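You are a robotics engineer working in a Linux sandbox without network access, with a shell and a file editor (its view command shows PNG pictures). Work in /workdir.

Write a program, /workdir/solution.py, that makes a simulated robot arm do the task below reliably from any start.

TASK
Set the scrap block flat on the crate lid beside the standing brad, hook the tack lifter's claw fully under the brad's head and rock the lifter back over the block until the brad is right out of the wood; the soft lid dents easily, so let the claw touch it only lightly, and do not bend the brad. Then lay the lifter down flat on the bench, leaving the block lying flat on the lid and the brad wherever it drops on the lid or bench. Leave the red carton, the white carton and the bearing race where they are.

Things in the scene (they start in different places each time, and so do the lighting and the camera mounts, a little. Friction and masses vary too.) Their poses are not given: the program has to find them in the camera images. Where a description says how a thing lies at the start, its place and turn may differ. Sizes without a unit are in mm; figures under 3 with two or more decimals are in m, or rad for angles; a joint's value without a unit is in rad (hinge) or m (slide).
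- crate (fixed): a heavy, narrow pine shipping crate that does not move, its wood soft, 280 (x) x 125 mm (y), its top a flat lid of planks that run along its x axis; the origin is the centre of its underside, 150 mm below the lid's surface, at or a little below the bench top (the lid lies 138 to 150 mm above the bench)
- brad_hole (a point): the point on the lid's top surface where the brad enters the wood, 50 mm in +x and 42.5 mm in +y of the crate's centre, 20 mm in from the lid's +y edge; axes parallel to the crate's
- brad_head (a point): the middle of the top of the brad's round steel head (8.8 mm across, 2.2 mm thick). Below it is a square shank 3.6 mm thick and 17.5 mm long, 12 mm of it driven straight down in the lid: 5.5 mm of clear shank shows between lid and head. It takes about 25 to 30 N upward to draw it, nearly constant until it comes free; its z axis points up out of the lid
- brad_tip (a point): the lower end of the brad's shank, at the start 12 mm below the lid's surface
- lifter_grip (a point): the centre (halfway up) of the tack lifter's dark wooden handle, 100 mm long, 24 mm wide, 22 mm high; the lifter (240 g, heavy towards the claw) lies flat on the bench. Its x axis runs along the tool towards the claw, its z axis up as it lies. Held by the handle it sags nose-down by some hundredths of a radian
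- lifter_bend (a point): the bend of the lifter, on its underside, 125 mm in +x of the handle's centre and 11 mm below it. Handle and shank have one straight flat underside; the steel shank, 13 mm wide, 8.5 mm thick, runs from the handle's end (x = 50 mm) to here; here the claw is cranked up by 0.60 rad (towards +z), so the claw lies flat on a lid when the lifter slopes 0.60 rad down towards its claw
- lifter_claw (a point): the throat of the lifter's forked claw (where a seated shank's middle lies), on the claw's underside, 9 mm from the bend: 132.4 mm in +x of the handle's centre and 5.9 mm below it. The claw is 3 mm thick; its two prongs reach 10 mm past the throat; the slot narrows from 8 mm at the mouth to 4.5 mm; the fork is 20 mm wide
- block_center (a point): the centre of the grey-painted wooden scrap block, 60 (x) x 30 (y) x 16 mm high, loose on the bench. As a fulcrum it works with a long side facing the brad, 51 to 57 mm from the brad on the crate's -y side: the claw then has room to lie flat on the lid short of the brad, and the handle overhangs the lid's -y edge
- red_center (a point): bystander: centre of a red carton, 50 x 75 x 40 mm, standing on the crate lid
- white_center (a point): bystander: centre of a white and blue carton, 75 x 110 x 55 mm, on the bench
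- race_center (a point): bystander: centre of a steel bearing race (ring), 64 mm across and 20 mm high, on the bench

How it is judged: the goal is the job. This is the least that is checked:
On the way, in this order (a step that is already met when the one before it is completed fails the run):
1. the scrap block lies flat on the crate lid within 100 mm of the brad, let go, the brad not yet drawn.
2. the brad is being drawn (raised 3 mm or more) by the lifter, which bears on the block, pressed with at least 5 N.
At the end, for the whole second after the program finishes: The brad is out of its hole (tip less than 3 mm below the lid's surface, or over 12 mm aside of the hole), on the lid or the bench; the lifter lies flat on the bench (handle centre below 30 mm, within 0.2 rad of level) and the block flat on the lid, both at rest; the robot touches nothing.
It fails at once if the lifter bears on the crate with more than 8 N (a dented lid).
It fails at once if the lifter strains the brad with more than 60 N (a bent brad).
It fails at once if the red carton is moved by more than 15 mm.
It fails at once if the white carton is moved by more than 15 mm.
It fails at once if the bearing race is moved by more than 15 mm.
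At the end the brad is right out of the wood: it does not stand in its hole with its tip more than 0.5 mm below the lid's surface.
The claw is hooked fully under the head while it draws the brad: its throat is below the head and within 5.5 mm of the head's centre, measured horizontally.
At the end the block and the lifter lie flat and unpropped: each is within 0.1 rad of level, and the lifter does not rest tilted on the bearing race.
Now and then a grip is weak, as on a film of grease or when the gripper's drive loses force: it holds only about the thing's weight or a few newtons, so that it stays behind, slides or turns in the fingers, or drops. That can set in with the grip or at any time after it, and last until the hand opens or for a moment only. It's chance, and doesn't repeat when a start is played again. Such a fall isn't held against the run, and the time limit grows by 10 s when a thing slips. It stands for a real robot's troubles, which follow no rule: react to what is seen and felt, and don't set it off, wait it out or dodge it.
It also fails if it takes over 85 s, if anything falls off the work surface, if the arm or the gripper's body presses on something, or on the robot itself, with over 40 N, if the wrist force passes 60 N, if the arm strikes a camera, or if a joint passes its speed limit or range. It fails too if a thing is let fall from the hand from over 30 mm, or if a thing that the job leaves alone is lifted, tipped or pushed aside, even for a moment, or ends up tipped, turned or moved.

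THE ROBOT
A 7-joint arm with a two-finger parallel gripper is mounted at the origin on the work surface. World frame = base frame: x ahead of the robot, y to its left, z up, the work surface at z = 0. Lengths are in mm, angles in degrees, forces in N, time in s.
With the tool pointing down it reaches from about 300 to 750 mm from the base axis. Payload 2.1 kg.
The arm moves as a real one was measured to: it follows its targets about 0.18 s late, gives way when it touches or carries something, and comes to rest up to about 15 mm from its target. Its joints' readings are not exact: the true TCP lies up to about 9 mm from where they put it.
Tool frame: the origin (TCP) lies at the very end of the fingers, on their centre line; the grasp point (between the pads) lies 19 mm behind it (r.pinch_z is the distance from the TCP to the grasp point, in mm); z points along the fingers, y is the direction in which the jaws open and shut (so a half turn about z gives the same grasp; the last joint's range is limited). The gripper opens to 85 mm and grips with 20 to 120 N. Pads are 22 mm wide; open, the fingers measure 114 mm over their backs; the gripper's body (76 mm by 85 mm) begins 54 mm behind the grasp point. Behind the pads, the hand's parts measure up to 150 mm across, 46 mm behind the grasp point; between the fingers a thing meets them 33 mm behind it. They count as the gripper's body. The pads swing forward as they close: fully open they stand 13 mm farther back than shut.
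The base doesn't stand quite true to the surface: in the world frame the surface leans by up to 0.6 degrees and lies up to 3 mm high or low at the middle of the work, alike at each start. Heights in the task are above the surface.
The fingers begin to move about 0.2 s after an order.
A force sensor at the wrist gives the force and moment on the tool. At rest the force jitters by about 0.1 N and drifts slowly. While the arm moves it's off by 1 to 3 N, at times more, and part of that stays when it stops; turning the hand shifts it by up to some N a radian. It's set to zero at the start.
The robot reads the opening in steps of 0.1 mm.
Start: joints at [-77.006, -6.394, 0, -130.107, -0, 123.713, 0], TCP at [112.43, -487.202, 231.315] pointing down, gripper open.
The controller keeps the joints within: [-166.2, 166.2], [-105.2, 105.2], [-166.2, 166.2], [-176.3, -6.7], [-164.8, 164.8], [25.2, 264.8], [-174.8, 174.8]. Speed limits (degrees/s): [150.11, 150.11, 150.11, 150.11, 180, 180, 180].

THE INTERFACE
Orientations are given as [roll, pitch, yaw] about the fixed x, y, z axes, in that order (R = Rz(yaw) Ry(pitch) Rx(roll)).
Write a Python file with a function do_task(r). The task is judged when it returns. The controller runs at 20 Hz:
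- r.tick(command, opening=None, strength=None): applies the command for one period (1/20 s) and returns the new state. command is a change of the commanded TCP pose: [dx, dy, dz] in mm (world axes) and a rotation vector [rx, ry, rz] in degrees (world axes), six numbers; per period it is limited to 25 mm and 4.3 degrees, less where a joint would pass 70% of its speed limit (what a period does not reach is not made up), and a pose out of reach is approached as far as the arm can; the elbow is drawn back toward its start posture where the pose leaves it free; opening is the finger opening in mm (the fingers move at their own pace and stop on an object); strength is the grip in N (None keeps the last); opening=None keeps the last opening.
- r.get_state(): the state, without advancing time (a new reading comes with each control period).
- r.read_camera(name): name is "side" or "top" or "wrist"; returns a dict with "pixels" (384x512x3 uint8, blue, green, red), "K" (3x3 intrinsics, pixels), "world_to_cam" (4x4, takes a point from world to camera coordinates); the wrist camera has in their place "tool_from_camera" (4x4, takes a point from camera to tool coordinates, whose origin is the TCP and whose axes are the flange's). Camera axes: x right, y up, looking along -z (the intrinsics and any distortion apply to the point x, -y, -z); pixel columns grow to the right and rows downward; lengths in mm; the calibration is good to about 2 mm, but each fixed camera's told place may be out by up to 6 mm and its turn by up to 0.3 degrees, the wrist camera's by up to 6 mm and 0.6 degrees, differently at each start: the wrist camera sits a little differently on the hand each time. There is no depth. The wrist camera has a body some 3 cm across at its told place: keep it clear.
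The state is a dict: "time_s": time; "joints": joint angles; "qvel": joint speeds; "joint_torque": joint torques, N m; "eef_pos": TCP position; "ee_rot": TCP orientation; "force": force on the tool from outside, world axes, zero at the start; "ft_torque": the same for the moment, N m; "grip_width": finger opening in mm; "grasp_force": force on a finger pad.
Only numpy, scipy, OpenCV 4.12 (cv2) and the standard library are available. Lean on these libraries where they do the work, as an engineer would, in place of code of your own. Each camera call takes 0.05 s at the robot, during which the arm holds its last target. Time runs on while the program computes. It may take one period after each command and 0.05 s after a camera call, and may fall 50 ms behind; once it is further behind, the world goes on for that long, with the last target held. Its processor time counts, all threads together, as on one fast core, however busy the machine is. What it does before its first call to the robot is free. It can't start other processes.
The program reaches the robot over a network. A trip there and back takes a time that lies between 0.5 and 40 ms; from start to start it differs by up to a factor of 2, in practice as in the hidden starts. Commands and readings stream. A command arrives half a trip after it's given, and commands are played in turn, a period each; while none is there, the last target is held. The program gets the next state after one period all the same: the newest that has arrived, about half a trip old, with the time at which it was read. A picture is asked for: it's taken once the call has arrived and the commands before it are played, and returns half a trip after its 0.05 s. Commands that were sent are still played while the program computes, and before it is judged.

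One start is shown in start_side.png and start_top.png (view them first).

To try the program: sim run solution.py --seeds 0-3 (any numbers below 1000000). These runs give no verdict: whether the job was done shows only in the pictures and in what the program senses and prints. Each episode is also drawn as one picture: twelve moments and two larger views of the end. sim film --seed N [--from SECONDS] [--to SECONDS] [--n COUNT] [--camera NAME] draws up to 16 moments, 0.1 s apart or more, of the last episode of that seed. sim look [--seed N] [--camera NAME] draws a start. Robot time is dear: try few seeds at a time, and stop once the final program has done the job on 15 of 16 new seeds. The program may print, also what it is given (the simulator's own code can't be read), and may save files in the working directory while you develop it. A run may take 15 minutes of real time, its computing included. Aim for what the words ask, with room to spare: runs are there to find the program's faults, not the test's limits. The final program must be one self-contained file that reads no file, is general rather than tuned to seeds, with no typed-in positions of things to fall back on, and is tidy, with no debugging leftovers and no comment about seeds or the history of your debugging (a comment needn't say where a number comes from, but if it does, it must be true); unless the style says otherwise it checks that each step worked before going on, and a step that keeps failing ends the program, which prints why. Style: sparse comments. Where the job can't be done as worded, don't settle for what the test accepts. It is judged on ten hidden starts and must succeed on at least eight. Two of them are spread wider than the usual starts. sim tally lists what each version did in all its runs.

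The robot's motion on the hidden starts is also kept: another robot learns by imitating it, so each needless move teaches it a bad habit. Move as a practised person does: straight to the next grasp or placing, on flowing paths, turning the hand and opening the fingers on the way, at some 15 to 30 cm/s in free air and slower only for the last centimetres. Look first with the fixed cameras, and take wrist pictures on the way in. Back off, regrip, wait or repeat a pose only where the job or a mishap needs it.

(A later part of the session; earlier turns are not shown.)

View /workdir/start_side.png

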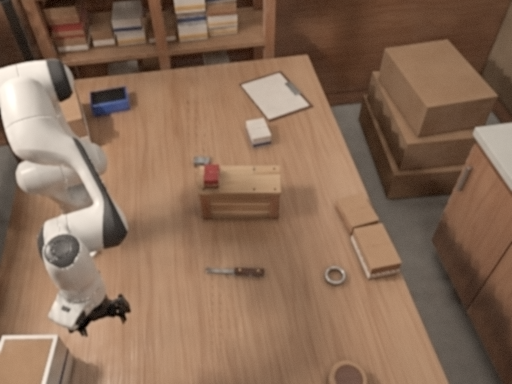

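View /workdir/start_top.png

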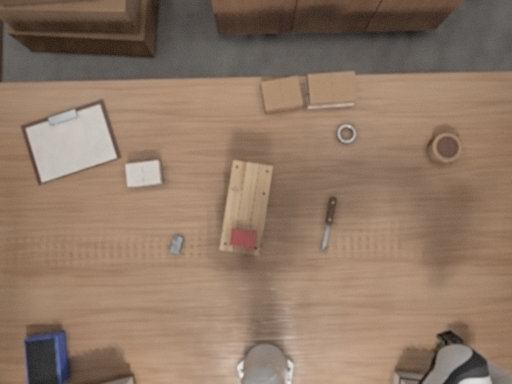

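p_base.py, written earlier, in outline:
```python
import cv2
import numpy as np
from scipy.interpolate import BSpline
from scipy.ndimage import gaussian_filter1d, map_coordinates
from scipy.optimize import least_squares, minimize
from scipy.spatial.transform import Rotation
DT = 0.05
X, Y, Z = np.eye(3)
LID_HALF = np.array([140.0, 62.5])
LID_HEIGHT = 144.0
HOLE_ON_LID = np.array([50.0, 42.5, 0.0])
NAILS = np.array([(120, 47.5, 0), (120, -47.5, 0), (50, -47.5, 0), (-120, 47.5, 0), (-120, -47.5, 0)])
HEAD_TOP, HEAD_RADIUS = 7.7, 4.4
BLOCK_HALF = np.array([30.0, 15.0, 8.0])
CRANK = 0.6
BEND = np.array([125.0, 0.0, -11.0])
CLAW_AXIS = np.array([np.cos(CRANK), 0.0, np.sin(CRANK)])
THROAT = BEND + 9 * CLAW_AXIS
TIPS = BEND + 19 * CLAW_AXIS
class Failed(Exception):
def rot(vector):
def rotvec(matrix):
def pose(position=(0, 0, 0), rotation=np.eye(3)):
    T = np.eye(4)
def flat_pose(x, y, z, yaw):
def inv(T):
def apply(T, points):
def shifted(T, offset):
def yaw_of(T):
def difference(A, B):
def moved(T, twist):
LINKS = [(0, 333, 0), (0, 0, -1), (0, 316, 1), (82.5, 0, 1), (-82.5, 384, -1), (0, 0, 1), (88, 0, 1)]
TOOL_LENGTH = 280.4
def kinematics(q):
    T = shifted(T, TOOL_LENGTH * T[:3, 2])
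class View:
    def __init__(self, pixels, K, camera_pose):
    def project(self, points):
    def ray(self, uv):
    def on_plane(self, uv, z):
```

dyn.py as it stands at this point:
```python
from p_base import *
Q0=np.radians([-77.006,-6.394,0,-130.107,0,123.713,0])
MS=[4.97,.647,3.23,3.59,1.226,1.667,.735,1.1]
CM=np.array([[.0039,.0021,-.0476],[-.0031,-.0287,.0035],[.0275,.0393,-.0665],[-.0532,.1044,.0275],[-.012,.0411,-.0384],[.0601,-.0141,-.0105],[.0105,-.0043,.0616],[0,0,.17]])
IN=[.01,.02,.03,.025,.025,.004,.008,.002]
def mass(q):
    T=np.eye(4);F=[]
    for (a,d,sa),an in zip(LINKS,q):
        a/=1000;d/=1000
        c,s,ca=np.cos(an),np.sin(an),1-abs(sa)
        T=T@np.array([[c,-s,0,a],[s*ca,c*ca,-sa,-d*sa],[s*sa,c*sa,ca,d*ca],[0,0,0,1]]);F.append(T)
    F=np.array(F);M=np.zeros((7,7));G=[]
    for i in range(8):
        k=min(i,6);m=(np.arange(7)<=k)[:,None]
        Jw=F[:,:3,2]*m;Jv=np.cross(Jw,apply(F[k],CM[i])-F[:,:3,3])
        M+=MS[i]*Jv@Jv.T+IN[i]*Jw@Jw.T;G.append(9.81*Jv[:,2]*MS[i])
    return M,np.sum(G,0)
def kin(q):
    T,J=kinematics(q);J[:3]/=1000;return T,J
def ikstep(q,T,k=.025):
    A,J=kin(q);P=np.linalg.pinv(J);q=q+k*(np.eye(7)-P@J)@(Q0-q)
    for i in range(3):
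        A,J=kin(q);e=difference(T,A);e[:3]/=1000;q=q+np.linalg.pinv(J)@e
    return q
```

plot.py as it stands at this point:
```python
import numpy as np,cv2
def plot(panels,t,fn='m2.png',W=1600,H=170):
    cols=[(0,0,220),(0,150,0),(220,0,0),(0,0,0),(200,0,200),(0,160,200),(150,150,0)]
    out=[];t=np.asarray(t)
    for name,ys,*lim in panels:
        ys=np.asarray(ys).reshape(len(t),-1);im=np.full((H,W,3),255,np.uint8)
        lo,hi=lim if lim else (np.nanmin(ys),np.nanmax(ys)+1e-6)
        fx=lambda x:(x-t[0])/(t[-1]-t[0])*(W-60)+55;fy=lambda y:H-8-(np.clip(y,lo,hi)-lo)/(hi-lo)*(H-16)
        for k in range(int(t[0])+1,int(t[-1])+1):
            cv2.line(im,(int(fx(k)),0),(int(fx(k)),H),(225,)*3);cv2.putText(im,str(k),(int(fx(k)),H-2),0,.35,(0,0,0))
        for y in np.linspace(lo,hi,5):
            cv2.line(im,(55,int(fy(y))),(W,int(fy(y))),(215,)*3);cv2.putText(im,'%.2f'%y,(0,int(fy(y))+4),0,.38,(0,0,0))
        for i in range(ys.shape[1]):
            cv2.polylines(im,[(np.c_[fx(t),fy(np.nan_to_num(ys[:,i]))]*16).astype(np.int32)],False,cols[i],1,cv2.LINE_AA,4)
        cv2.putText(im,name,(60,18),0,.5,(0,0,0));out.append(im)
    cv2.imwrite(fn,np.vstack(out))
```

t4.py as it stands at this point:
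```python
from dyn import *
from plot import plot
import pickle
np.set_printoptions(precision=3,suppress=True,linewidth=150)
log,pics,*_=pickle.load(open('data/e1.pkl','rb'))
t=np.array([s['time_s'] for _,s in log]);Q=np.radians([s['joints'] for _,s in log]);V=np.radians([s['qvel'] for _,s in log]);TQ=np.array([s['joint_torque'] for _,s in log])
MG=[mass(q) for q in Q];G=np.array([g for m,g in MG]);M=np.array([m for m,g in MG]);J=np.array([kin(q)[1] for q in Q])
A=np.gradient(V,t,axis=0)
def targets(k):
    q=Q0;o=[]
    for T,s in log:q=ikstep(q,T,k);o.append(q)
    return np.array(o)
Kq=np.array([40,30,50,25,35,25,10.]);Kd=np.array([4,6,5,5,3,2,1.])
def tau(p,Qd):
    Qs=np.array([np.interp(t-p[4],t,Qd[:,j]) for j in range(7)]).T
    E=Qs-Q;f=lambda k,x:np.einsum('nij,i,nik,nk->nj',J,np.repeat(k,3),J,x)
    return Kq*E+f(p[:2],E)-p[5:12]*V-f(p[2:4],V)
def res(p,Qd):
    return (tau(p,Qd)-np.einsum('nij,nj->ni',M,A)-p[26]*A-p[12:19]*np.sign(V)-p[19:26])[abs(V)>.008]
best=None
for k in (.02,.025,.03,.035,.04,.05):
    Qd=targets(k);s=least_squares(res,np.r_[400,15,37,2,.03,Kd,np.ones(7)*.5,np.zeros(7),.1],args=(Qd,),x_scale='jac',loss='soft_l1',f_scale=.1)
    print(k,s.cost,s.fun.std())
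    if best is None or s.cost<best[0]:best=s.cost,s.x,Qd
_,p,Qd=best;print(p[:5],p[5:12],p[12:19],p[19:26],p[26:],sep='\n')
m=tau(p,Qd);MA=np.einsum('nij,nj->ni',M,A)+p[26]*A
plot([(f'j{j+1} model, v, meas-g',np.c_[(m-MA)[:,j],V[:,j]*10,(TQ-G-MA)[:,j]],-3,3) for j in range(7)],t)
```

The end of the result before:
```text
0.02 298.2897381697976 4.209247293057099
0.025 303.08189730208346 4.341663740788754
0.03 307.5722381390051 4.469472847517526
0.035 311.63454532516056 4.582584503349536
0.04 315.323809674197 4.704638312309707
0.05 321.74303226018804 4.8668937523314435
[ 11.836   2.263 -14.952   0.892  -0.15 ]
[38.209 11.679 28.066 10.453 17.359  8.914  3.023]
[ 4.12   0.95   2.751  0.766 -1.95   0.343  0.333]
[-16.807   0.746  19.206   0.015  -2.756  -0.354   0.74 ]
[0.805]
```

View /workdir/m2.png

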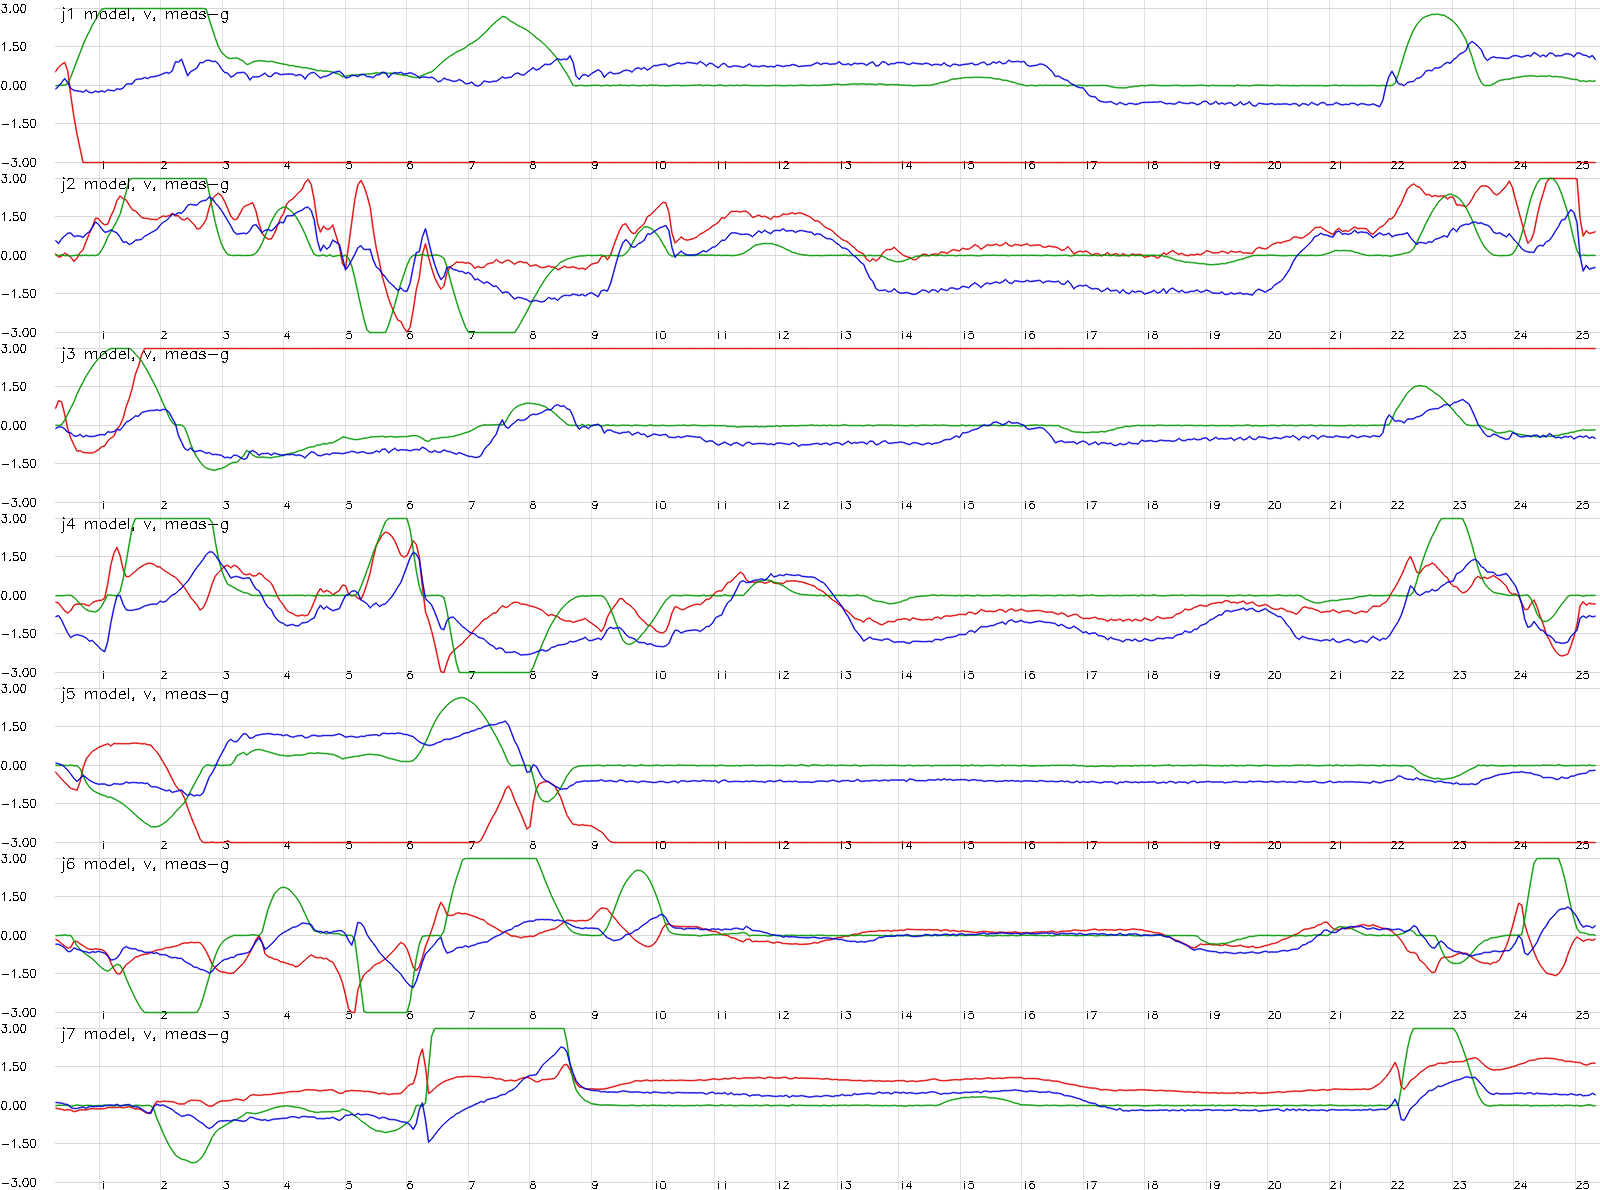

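```bash
cd /workdir; sed -i 's/@(Q0-q)/@((Q0-q)*np.eye(7)[2])/' dyn.py
python3 - <<'E'
s=open('t4.py').read()
s=s[:s.index('def res')]+'''
def res(p,Qd):
    return (tau(p,Qd)+G*p[12:19]+p[19:26]-TQ).ravel()
best=None
for k in (.05,.08,.1,.12,.14,.17,.2):
    Qd=targets(k);s=least_squares(res,np.r_[400,15,37,2,.03,Kd,np.ones(7),np.zeros(7)],args=(Qd,),loss='soft_l1',f_scale=.1)
    print(k,s.cost,s.fun.std())
    if best is None or s.cost<best[0]:best=s.cost,s.x,Qd
_,p,Qd=best;print(p[:5],p[5:12],p[12:19],p[19:26],p[26:],sep='\\n')
m=tau(p,Qd);MA=np.einsum('nij,nj->ni',M,A)
for j in range(7):
    k=abs(V[:,j])>.008;B=np.c_[np.sign(V[:,j]),np.ones(len(t)),V[:,j],A[:,j]][k];c=np.linalg.lstsq(B,(m-MA)[k,j])[0];print(j,c,(B@c-(m-MA)[k,j]).std())
    MA[:,j]+=c[3]*A[:,j]
plot([(f'j{j+1} model, v, meas-g',np.c_[(m-MA)[:,j],V[:,j]*10,(TQ-G*p[12:19]-p[19:26]-MA)[:,j]],-2,2) for j in range(7)],t)
'''
open('t4.py','w').write(s)
E
python3 t4.py
```

View /workdir/m2.png

```text
0.05 84.1069496931905 0.6399920097612984
0.08 78.18589195155303 0.4853966052508869
0.1 87.94323545615072 0.5431494715434861
0.12 97.37661731693183 0.6100068313090176
0.14 105.39181179902671 0.6678823208554802
0.17 114.8429947574801 0.735360217042131
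0.2 121.8382201875325 0.7846447673188925
[241.117   0.435  26.571  -0.204   0.041]
[10.965  4.137  1.875  6.899  3.191  3.04   1.733]
[1447.064    1.001    1.778    0.954    1.221    1.006   19.024]
[ 0.285  0.042  0.228  0.498 -0.013 -0.204  0.228]
[]
0 [ 0.656 -0.185 -0.925 -1.509] 1.017369673287145
1 [ 0.754 -0.112  1.192 -0.467] 0.24093096499764674
2 [ 0.334 -1.174  7.143  2.937] 1.583236620202831
3 [ 1.037 -0.041 -0.054  0.219] 0.38494027508277934
4 [0.9   0.249 0.252 0.419] 0.4201194525831355
5 [ 0.43  -0.039  0.125  0.225] 0.24890839014213062
6 [ 0.336 -0.153  0.097  0.076] 0.11859950533027522
```

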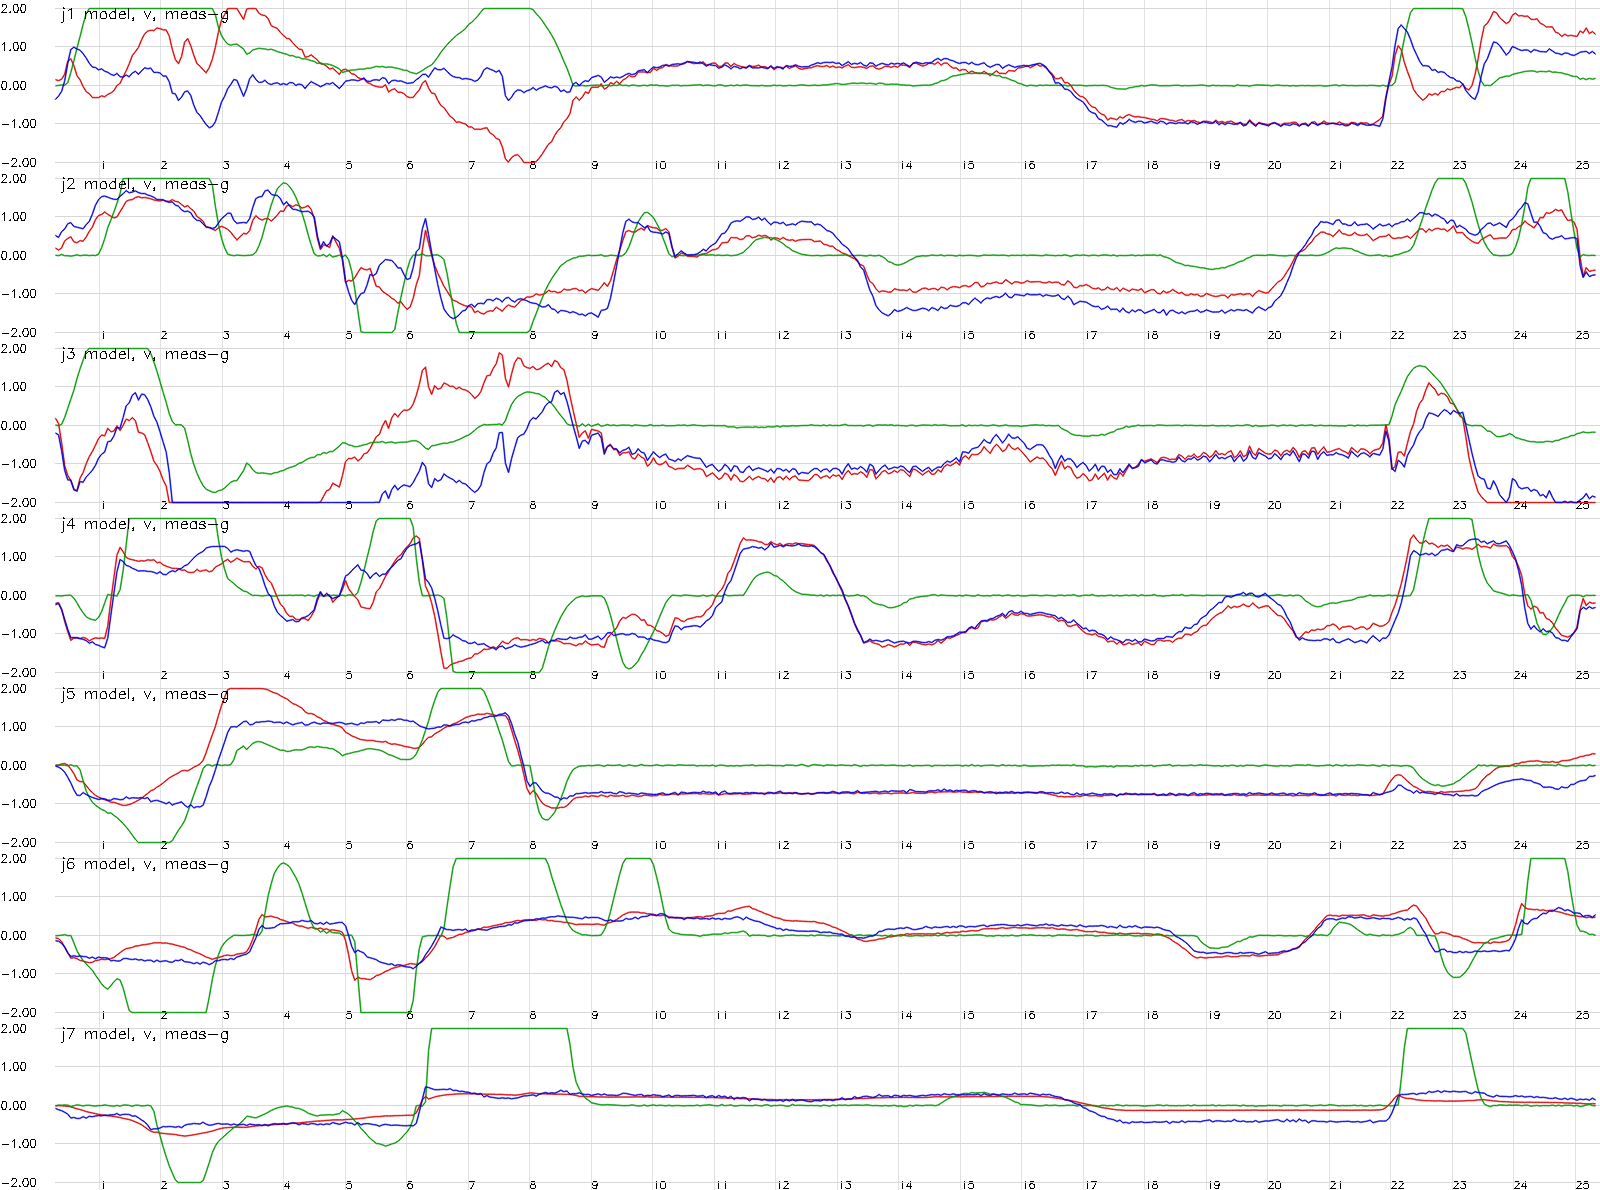

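```bash
cd /workdir; python3 - <<'E'
s=open('t4.py').read()
s=s[:s.index('def res')]+'''
Qd=[]
for i,(T,s) in enumerate(log):
    q=Q[i]+.2*V[i]
    for _ in range(5):
        B,Jq=kinematics(q);q=q+np.linalg.pinv(Jq)@difference(T,B)
    Qd.append(q)
Qd=np.array(Qd)
N=np.array([np.linalg.svd(j)[2][-1] for j in J]);N*=np.sign(N[:,2:3])
def full(p):
    global Kq
    Kq=p[26:33]
    r=tau(p,Qd)+G*p[12:19]+p[19:26]-TQ;d=N*Kq;al=-(r*d).sum(1)/(d*d).sum(1)
    return r+al[:,None]*d,al
K0=Kq.copy()
s=least_squares(lambda p:np.r_[full(p)[0].ravel(),p[12:19]-1,(p[26:]-K0)*.03],np.r_[400,15,37,2,.03,Kd,np.ones(7),np.zeros(7),Kq])
p=s.x;r,al=full(p);print(r.std(0));print(p[:5],p[5:12],p[12:19],p[19:26],p[26:],sep='\\n')
m=tau(p,Qd)+al[:,None]*N*Kq;MA=np.einsum('nij,nj->ni',M,A)
for j in range(7):
    k=abs(V[:,j])>.008;B=np.c_[np.sign(V[:,j]),np.ones(len(t)),V[:,j],A[:,j]][k];c=np.linalg.lstsq(B,(m-MA)[k,j])[0];print(j,c,(B@c-(m-MA)[k,j]).std())
    MA[:,j]+=c[3]*A[:,j]
print(Q[200:208].std(0)*57,V[200:208].std(0)*57)
plot([(f'j{j+1} model, v, meas-g',np.c_[(m-MA)[:,j],V[:,j]*10,(TQ-G*p[12:19]-p[19:26]-MA)[:,j]],-2,2) for j in range(7)]+[('q3 target',np.degrees(np.c_[Qd[:,2]+al*N[:,2],targets(.06)[:,2],Q[:,2]]))],t)
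'''
open('t5.py','w').write(s)
E
python3 t5.py
```

View /workdir/m2.png

```text
[0.145 0.174 0.093 0.2   0.126 0.173 0.11 ]
[255.464  -1.026  21.843  -0.45    0.058]
[15.31   9.509  8.928  5.552  3.695  4.235  2.412]
[1.    1.001 1.228 0.869 0.684 0.907 0.937]
[-1.898  0.194  3.471  2.413 -0.001 -0.029  0.199]
[ 78.697  53.761 103.614  20.077  30.132  34.073  16.499]
0 [ 0.75   1.86  -0.967 -0.121] 0.20224852386660577
1 [ 1.04  -0.226  0.264 -0.174] 0.36891971469736795
2 [ 0.494 -4.1    2.52   0.526] 0.41557375145543624
3 [ 1.034 -0.027 -0.121  0.001] 0.31333906652719196
4 [ 0.735  0.425  1.554 -0.057] 0.11368429984490176
5 [ 0.564 -0.055 -0.131  0.217] 0.22252191289569329
6 [ 0.497 -0.246  0.064  0.016] 0.08309341296194767
[0.003 0.    0.    0.    0.    0.005 0.   ] [0.055 0.043 0.05  0.061 0.043 0.081 0.042]
```

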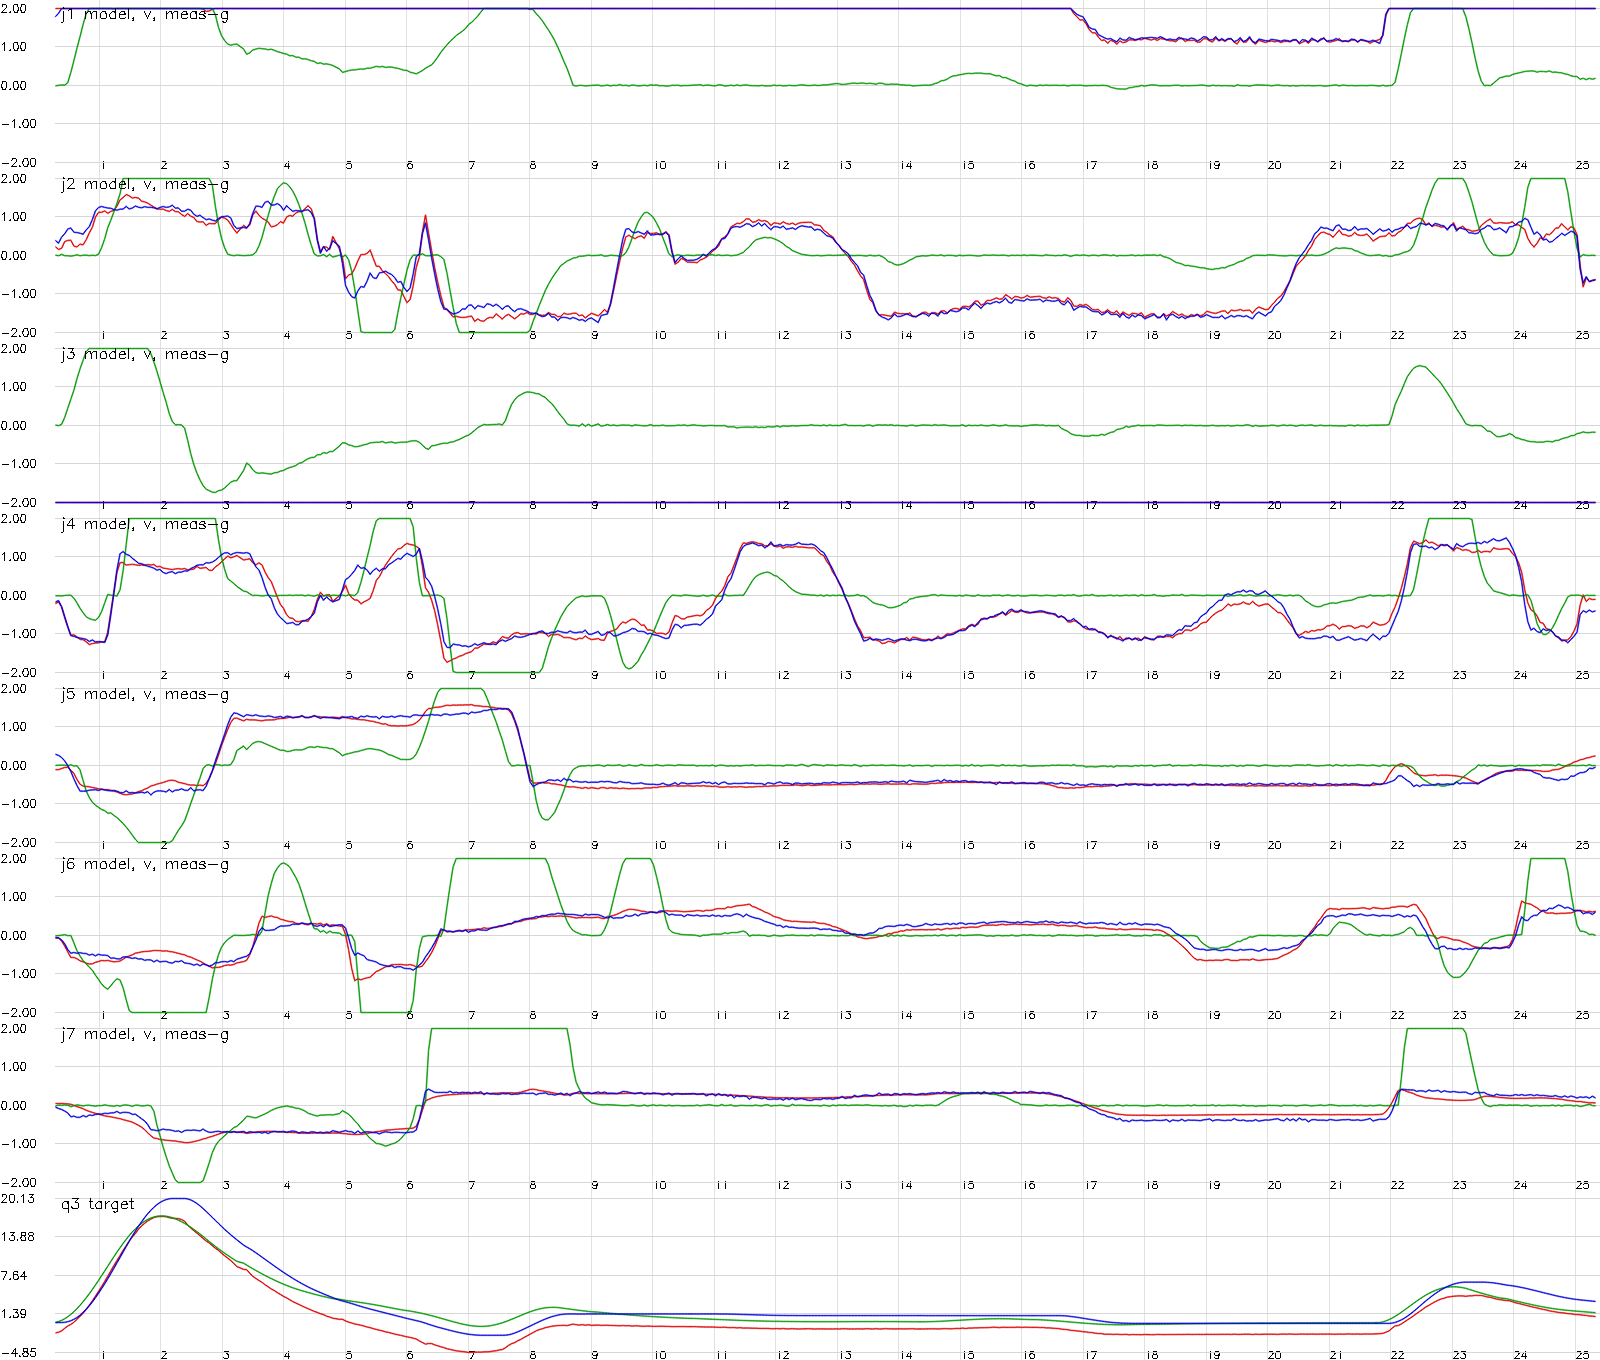

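```bash
cd /workdir; python3 - <<'E'
s=open('t5.py').read()
s=s.replace("def full(p):","""for i,q in enumerate(Q):
    J[i,:3]+=np.cross(J[i,3:].T,-.1734*kin(q)[0][:3,2]).T
def full(p):""").replace("p[12:19]-1,","p[12:19]-1,p[19:20]*30,")
open('t5.py','w').write(s)
E
python3 t5.py
```

View /workdir/m2.png

```text
[0.073 0.057 0.052 0.071 0.038 0.037 0.034]
[389.565  11.597  36.132   1.523   0.066]
[6.217 6.801 5.746 6.23  3.591 2.598 1.521]
[1.    1.012 0.99  0.942 0.953 0.866 0.965]
[-0.     0.59   0.055  0.782  0.174  0.088  0.171]
[36.926 31.795 46.887 25.175 35.064 25.162 10.96 ]
0 [ 0.738 -0.03  -0.95  -0.345] 0.25767372799137833
1 [ 1.076 -0.166  0.075 -0.124] 0.33444670202901483
2 [ 0.633 -0.313 -0.572 -0.173] 0.2590203469697047
3 [ 1.155 -0.082 -0.294  0.042] 0.20693605675784862
4 [0.898 0.084 0.538 0.005] 0.0441645666374483
5 [ 0.424 -0.099  0.318  0.048] 0.16085072863427174
6 [ 0.517 -0.165 -0.005  0.012] 0.016656327462075605
[0.003 0.    0.    0.    0.    0.005 0.   ] [0.055 0.043 0.05  0.061 0.043 0.081 0.042]
```

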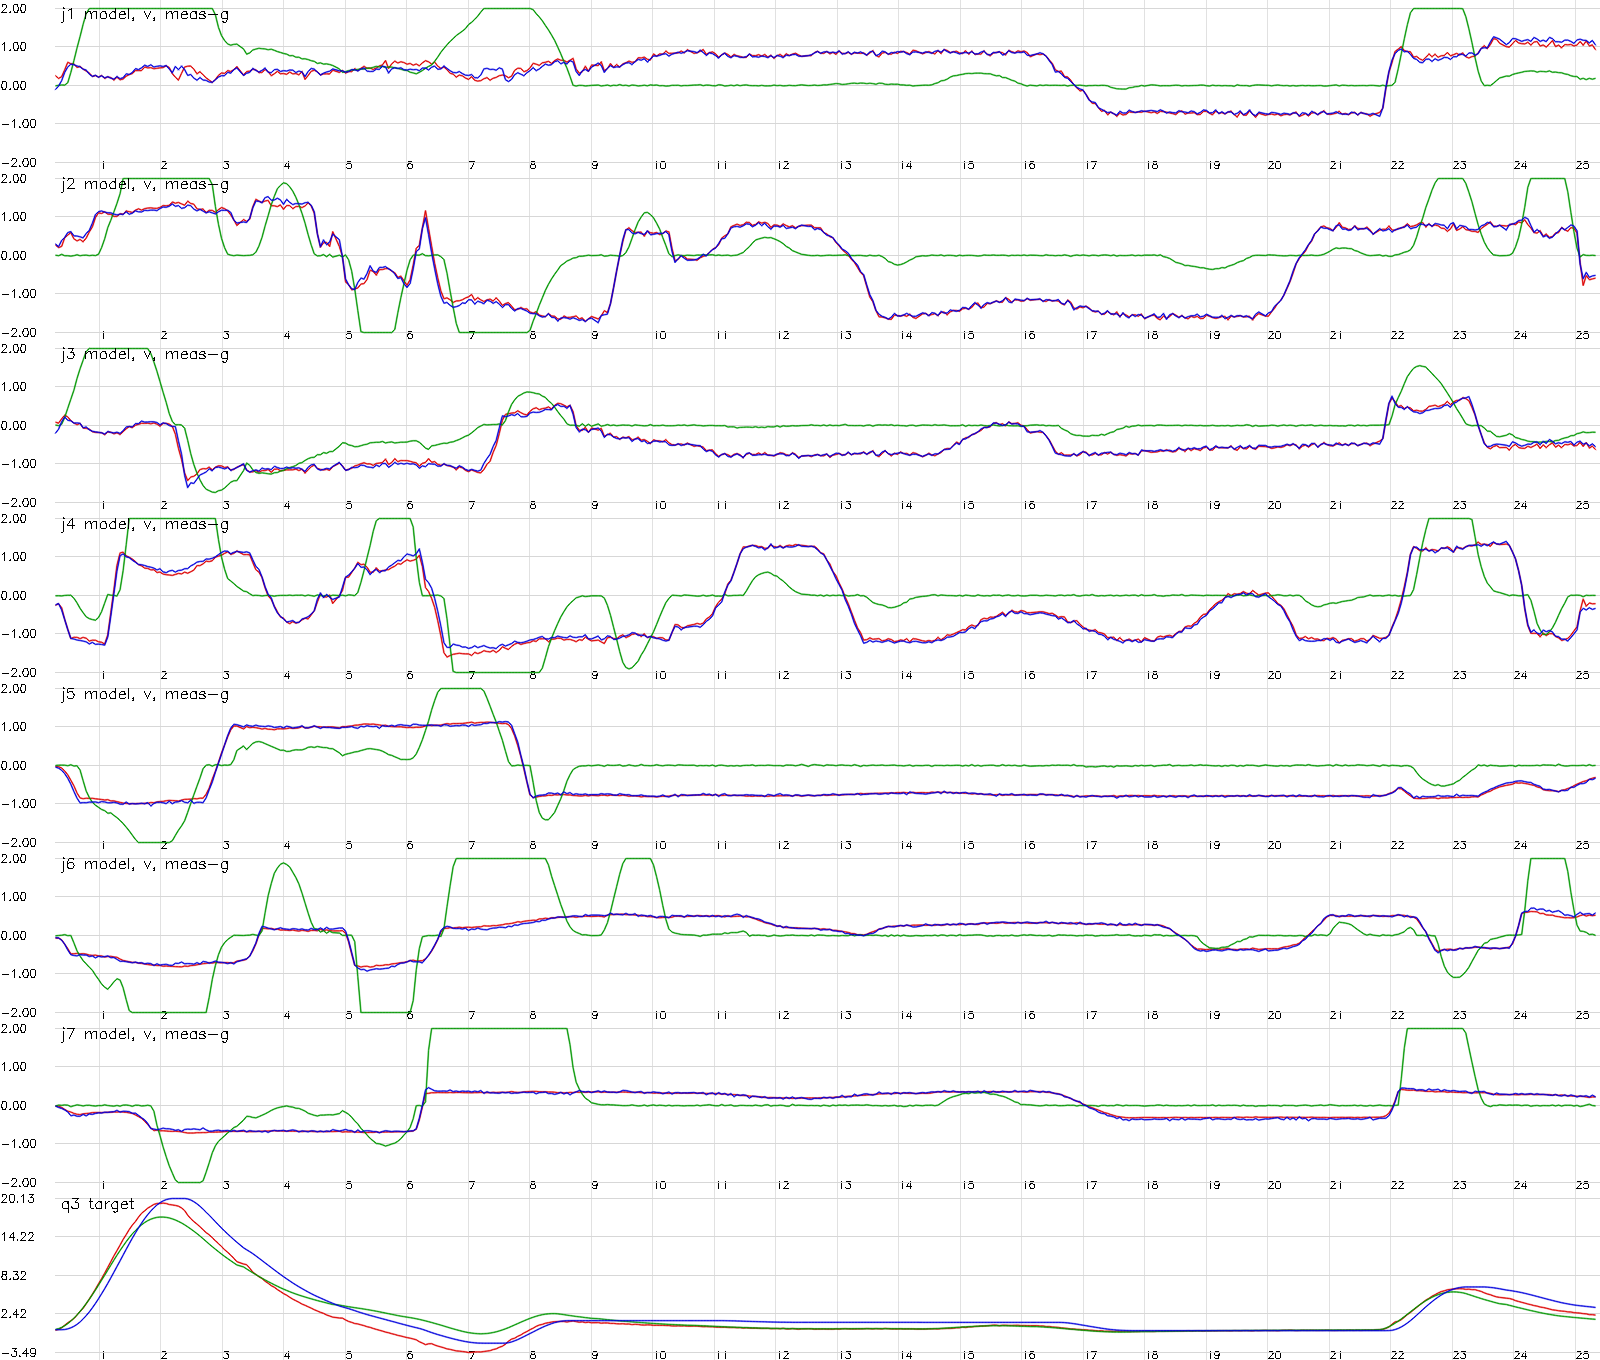

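```bash
cd /workdir; cat > p_arm.py <<'E'
from p_base import *
#BEGIN
# ---------------------------------------------------------------- the arm

JOINT_SPRING = np.diag([40.0, 30, 50, 25, 35, 25, 10])
JOINT_DAMPER = np.diag([5.0, 6.5, 5.5, 6, 3.6, 2.5, 1.3])
FLANGE_SPRING = np.diag([400.0] * 3 + [13.0] * 3)
FLANGE_DAMPER = np.diag([37.0] * 3 + [1.7] * 3)
FLANGE_INERTIA = np.diag([6.0] * 3 + [0.05] * 3)
FRICTION = np.array([0.75, 1.15, 0.6, 1.2, 0.92, 0.43, 0.45])
FLANGE_TO_TCP = 173.4
METRES = np.array([1e-3] * 3 + [1.0] * 3)
DOWN = rot(np.pi * X)


def coordinates(T):
    """Position, roll, pitch and yaw of a tool pose, the yaw taken within the last joint's half turns."""
    angles = Rotation.from_matrix(T[:3, :3] @ DOWN).as_euler("xyz")
    bearing = np.arctan2(T[1, 3], T[0, 3])
    angles[2] = bearing + (angles[2] - bearing + np.pi) % (2 * np.pi) - np.pi
    return np.r_[T[:3, 3], angles]


def tool_pose(c):
    return pose(c[:3], Rotation.from_euler("xyz", c[3:]).as_matrix() @ DOWN)


class Arm:
    """Follows a smoothed stream of goals, making up for the arm's lag, joint friction and give."""

    def __init__(self, r):
        self.r = r
        self.read(r.get_state())
        self.command = self.tcp
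        self.goals = [coordinates(self.tcp)] * 12
        self.path = [self.tcp] * 6
        self.blend = 10
        self.trim = np.zeros(6)
        self.rub = np.zeros(7)
        self.push = np.zeros(6)
        self.yielding = []
        self.opening, self.strength = 85.0, 60.0
        self.missed = 0

    def read(self, state):
        self.state = state
        self.tcp, self.jacobian = kinematics(np.radians(state["joints"]))
        self.velocity = self.jacobian @ np.radians(state["qvel"])
        self.force, self.moment = np.array(state["force"]), np.array(state["ft_torque"])
        self.width, self.time = state["grip_width"], state["time_s"]

    @property
    def goal(self):
        return tool_pose(self.goals[-1])

    def error(self):
        return difference(moved(self.path[-4], 0.3 * difference(self.path[-5], self.path[-4])), self.tcp)

    def step(self, goal=None):
        self.goals = self.goals[1:] + [self.goals[-1] if goal is None else coordinates(goal)]
        smooth = np.average(self.goals[-self.blend:], 0, np.hanning(self.blend + 2)[1:-1] ** 0.5)
        self.path = self.path[1:] + [tool_pose(smooth)]
        if self.missed:
            self.missed -= 1
            return
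        change = difference(moved(self.path[-2], self.lead()), self.command)
        change /= max(1, np.linalg.norm(change[:3]) / 24, np.linalg.norm(change[3:]) / np.radians(4.2))
        self.command = moved(self.command, change)
        self.read(self.r.tick(np.r_[change[:3], np.degrees(change[3:])], self.opening, self.strength))

    def lead(self):
        """How far the command has to stand off the path for the arm to follow it."""
        J = self.jacobian * METRES[:, None]
        flange = J.copy()
        flange[:3] -= np.cross(J[3:].T, self.tcp[:3, 2]).T * FLANGE_TO_TCP / 1000
        to_joints = J.T @ np.linalg.inv(J @ J.T + 1e-4 * np.eye(6)) * METRES
        ahead, behind = difference(self.path[-1], self.path[-2]) / DT, difference(self.path[-2], self.path[-3]) / DT
        speed, acceleration = to_joints @ (ahead + behind) / 2, to_joints @ (ahead - behind) / DT
        error = self.error()
        free = error.copy()
        for axis in self.yielding:
            free[:3] -= axis * (axis @ free[:3])
        self.rub += PA * (np.tanh((speed + PL * to_joints @ free) / PV) - self.rub)
        torque = ((JOINT_DAMPER + flange.T @ FLANGE_DAMPER @ flange) @ speed + PF * FRICTION * self.rub
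                  + flange.T @ FLANGE_INERTIA @ flange @ acceleration + J.T @ self.push)
        limit = np.array([1.0] * 3 + [0.004] * 3)
        self.trim = np.clip(self.trim + PI * DT * np.clip(free, -3 * limit, 3 * limit), -20 * limit, 20 * limit)
        give = J @ np.linalg.solve(JOINT_SPRING + flange.T @ FLANGE_SPRING @ flange, torque) / METRES
        slip = difference(self.path[-3], self.path[-5]) / (2 * DT) - self.velocity
        return give + self.trim + PP * error + PD * slip

    def glide(self, target, speed=280.0, until=None, swing=False):
        """Runs the goal on to the target, straight or swinging round the base; True if `until` ended it."""
        a, b = self.goals[-1].copy(), coordinates(target)
        length = np.linalg.norm(b[:3] - a[:3])
        if swing:
            for c in (a, b):
                c[:2] = np.hypot(*c[:2]), np.arctan2(c[1], c[0])
            length = np.linalg.norm((b - a)[:3] * [1, (a[0] + b[0]) / 2, 1])
        count = max(1, round(max(length / speed, np.linalg.norm(b[3:] - a[3:]) / 1.05) / DT))
        for c in np.linspace(a, b, count + 1)[1:]:
            if swing:
                c[:2] = c[0] * np.cos(c[1]), c[0] * np.sin(c[1])
            self.step(tool_pose(c))
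            if until and until():
                return True
        return False

    def settle(self, tolerance=1.0, until=None):
        for i in range(self.blend + 12):
            off = difference(self.goal, self.tcp)
            if np.linalg.norm(off * [1, 1, 1, 60, 60, 60]) < tolerance or (until and until()):
                return
            self.step()

    def halt(self):
        self.goals = [coordinates(self.tcp)] * len(self.goals)
        self.path = [self.tcp] * len(self.path)
E
cat > sur.py <<'E'
from dyn import *
import p_arm,sys
from p_arm import *
from plot import plot
class R:
    def __init__(s,seed,q):
        g=np.random.default_rng(seed);s.g=g;s.q=q.copy();s.v=np.zeros(7);s.qd=q.copy();s.T=kin(q)[0];s.t=0
        s.F=np.array([.8,1.15,.6,1.2,.95,.43,.5])*g.uniform(.8,1.2,7);s.b=g.normal(0,.15,7);s.buf=[q]*g.integers(3,6)
    def get_state(s): return dict(joints=np.degrees(s.q),qvel=np.degrees(s.v)+s.g.normal(0,.06,7),force=np.zeros(3),ft_torque=np.zeros(3),grip_width=85,time_s=s.t)
    def tick(s,c,o=None,st=None):
        s.T=moved(s.T,np.r_[c[:3],np.radians(c[3:])]);n=ikstep(s.qd,s.T,.06)
        s.buf+=list(np.linspace(s.qd,n,6)[1:]);s.qd=n
        M=mass(s.q)[0]+np.eye(7)*.04;T,J=kin(s.q);J[:3]+=np.cross(J[3:].T,-.1734*T[:3,2]).T
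        K=JOINT_SPRING+J.T@FLANGE_SPRING@J;D=JOINT_DAMPER+J.T@FLANGE_DAMPER@J;h=.01;A=M+h*D
        for i in range(5):
            b=M@s.v+h*(K@(s.buf.pop(0)-s.q)+s.b);v=s.v.copy()
            for it in range(12):
                for j in range(7):
                    x=b[j]-A[j]@v+A[j,j]*v[j];f=h*s.F[j];v[j]=(x-f if x>f else x+f if x<-f else 0)/A[j,j]
            s.v=v;s.q=s.q+h*v
        s.t+=DT;s.cb();return s.get_state()
def trial(p,seed,show=False):
    for k,v in p.items():setattr(p_arm,k,v)
    r=R(seed,Q0);a=Arm(r);L=[];r.cb=lambda:L.append(np.r_[r.t,(lambda e:e[:3]+np.cross(e[3:],[0,80,-55]))(a.error()),difference(a.command,a.path[-2])[:3],a.velocity[:3]])
    x=480+40*seed;P=lambda dx,y,z,pt:tool_pose(np.array([x+dx,60+y,z,0,pt,-1.57]))
    a.glide(P(25,-10,260,0),swing=True);a.glide(P(0,0,218,-.2),90);a.settle();n=len(L)
    a.blend=5
    a.glide(P(1,1,211,-.2),10);a.glide(P(1,9,203,-.08),9);a.glide(P(1,-10,165,.45),18)
    for i in range(20):a.step()
    L=np.array(L)
    if show:plot([('err',L[:,1:4],-4,4),('cmd',L[:,4:7],-20,20),('v',L[:,7:],-60,60)],L[:,0],H=260)
    return np.sqrt((L[n:,1:4]**2).sum(1).mean()),abs(L[n:,1:4]).max(),abs(L[:n,1:4]).max(),np.diff(L[n:,4:7],axis=0).std()
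if __name__=='__main__':
    from multiprocessing import Pool
    b=dict(PA=.6,PL=4,PV=.012,PF=.85,PI=2,PP=.6,PD=.05)
    c=[{}]+[{k:v} for k,vs in dict(PA=[.4,1],PL=[0,2,8],PV=[.006,.025],PF=[0,.6,1],PI=[1,4],PP=[.2,1.2],PD=[0,.12]).items() for v in vs]+[dict(PP=1.2,PD=.14,PI=4)]
    with Pool(4) as P:
        for d in c:print(d,np.mean(P.starmap(trial,[({**b,**d},s) for s in range(4)]),0).round(2))
    trial(b,1,True)
E
OMP_NUM_THREADS=1 python3 sur.py
cat > t6.py <<'E'
from p_base import *
import pickle
ims=[]
for k in (0,4,8):
    c=pickle.load(open(f'data/start{k}.pkl','rb'))['wrist'];v=View(c['pixels'],c['K'],c['tool_from_camera'])
    im=cv2.resize(c['pixels'],None,fx=4,fy=4,interpolation=cv2.INTER_CUBIC)
    for s in (1,-1):
        P=np.array([(-11,49.2,-50),(-11,49.2,-13),(-11,42.7,-13),(11,42.7,-13),(11,42.7,-50)])*[1,s,1]
        cv2.polylines(im,[((v.project(P)+.5)*4).astype(np.int32)],False,(0,255,255))
    ims.append(np.vstack([im[920:1440,200:700],im[920:1440,1350:1850]]))
cv2.imwrite('m.png',np.hstack(ims))
E
python3 t6.py
```

View /workdir/m2.png

View /workdir/m.png

```text
{} [1.15 2.04 5.74 0.4 ]
{'PA': 0.4} [1.16 2.14 5.68 0.38]
{'PA': 1} [1.13 2.09 5.76 0.45]
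{'PL': 0} [1.56 2.97 6.35 0.41]
{'PL': 2} [1.26 2.35 6.03 0.39]
{'PL': 8} [1.06 1.9  5.59 0.46]
{'PV': 0.006} [1.04 2.06 5.69 0.47]
{'PV': 0.025} [1.34 2.23 5.74 0.36]
{'PF': 0} [2.36 3.47 5.11 0.28]
{'PF': 0.6} [1.46 2.49 5.25 0.34]
{'PF': 1} [1.05 1.89 6.35 0.44]
{'PI': 1} [1.36 2.52 5.41 0.39]
{'PI': 4} [0.91 1.74 5.9  0.43]
{'PP': 0.2} [1.37 2.59 7.18 0.38]
{'PP': 1.2} [1.05 2.25 4.72 0.49]
{'PD': 0} [1.17 2.24 6.01 0.42]
{'PD': 0.12} [1.14 2.08 5.67 0.46]
{'PP': 1.2, 'PD': 0.14, 'PI': 4} [1.28 2.52 5.07 2.05]
```

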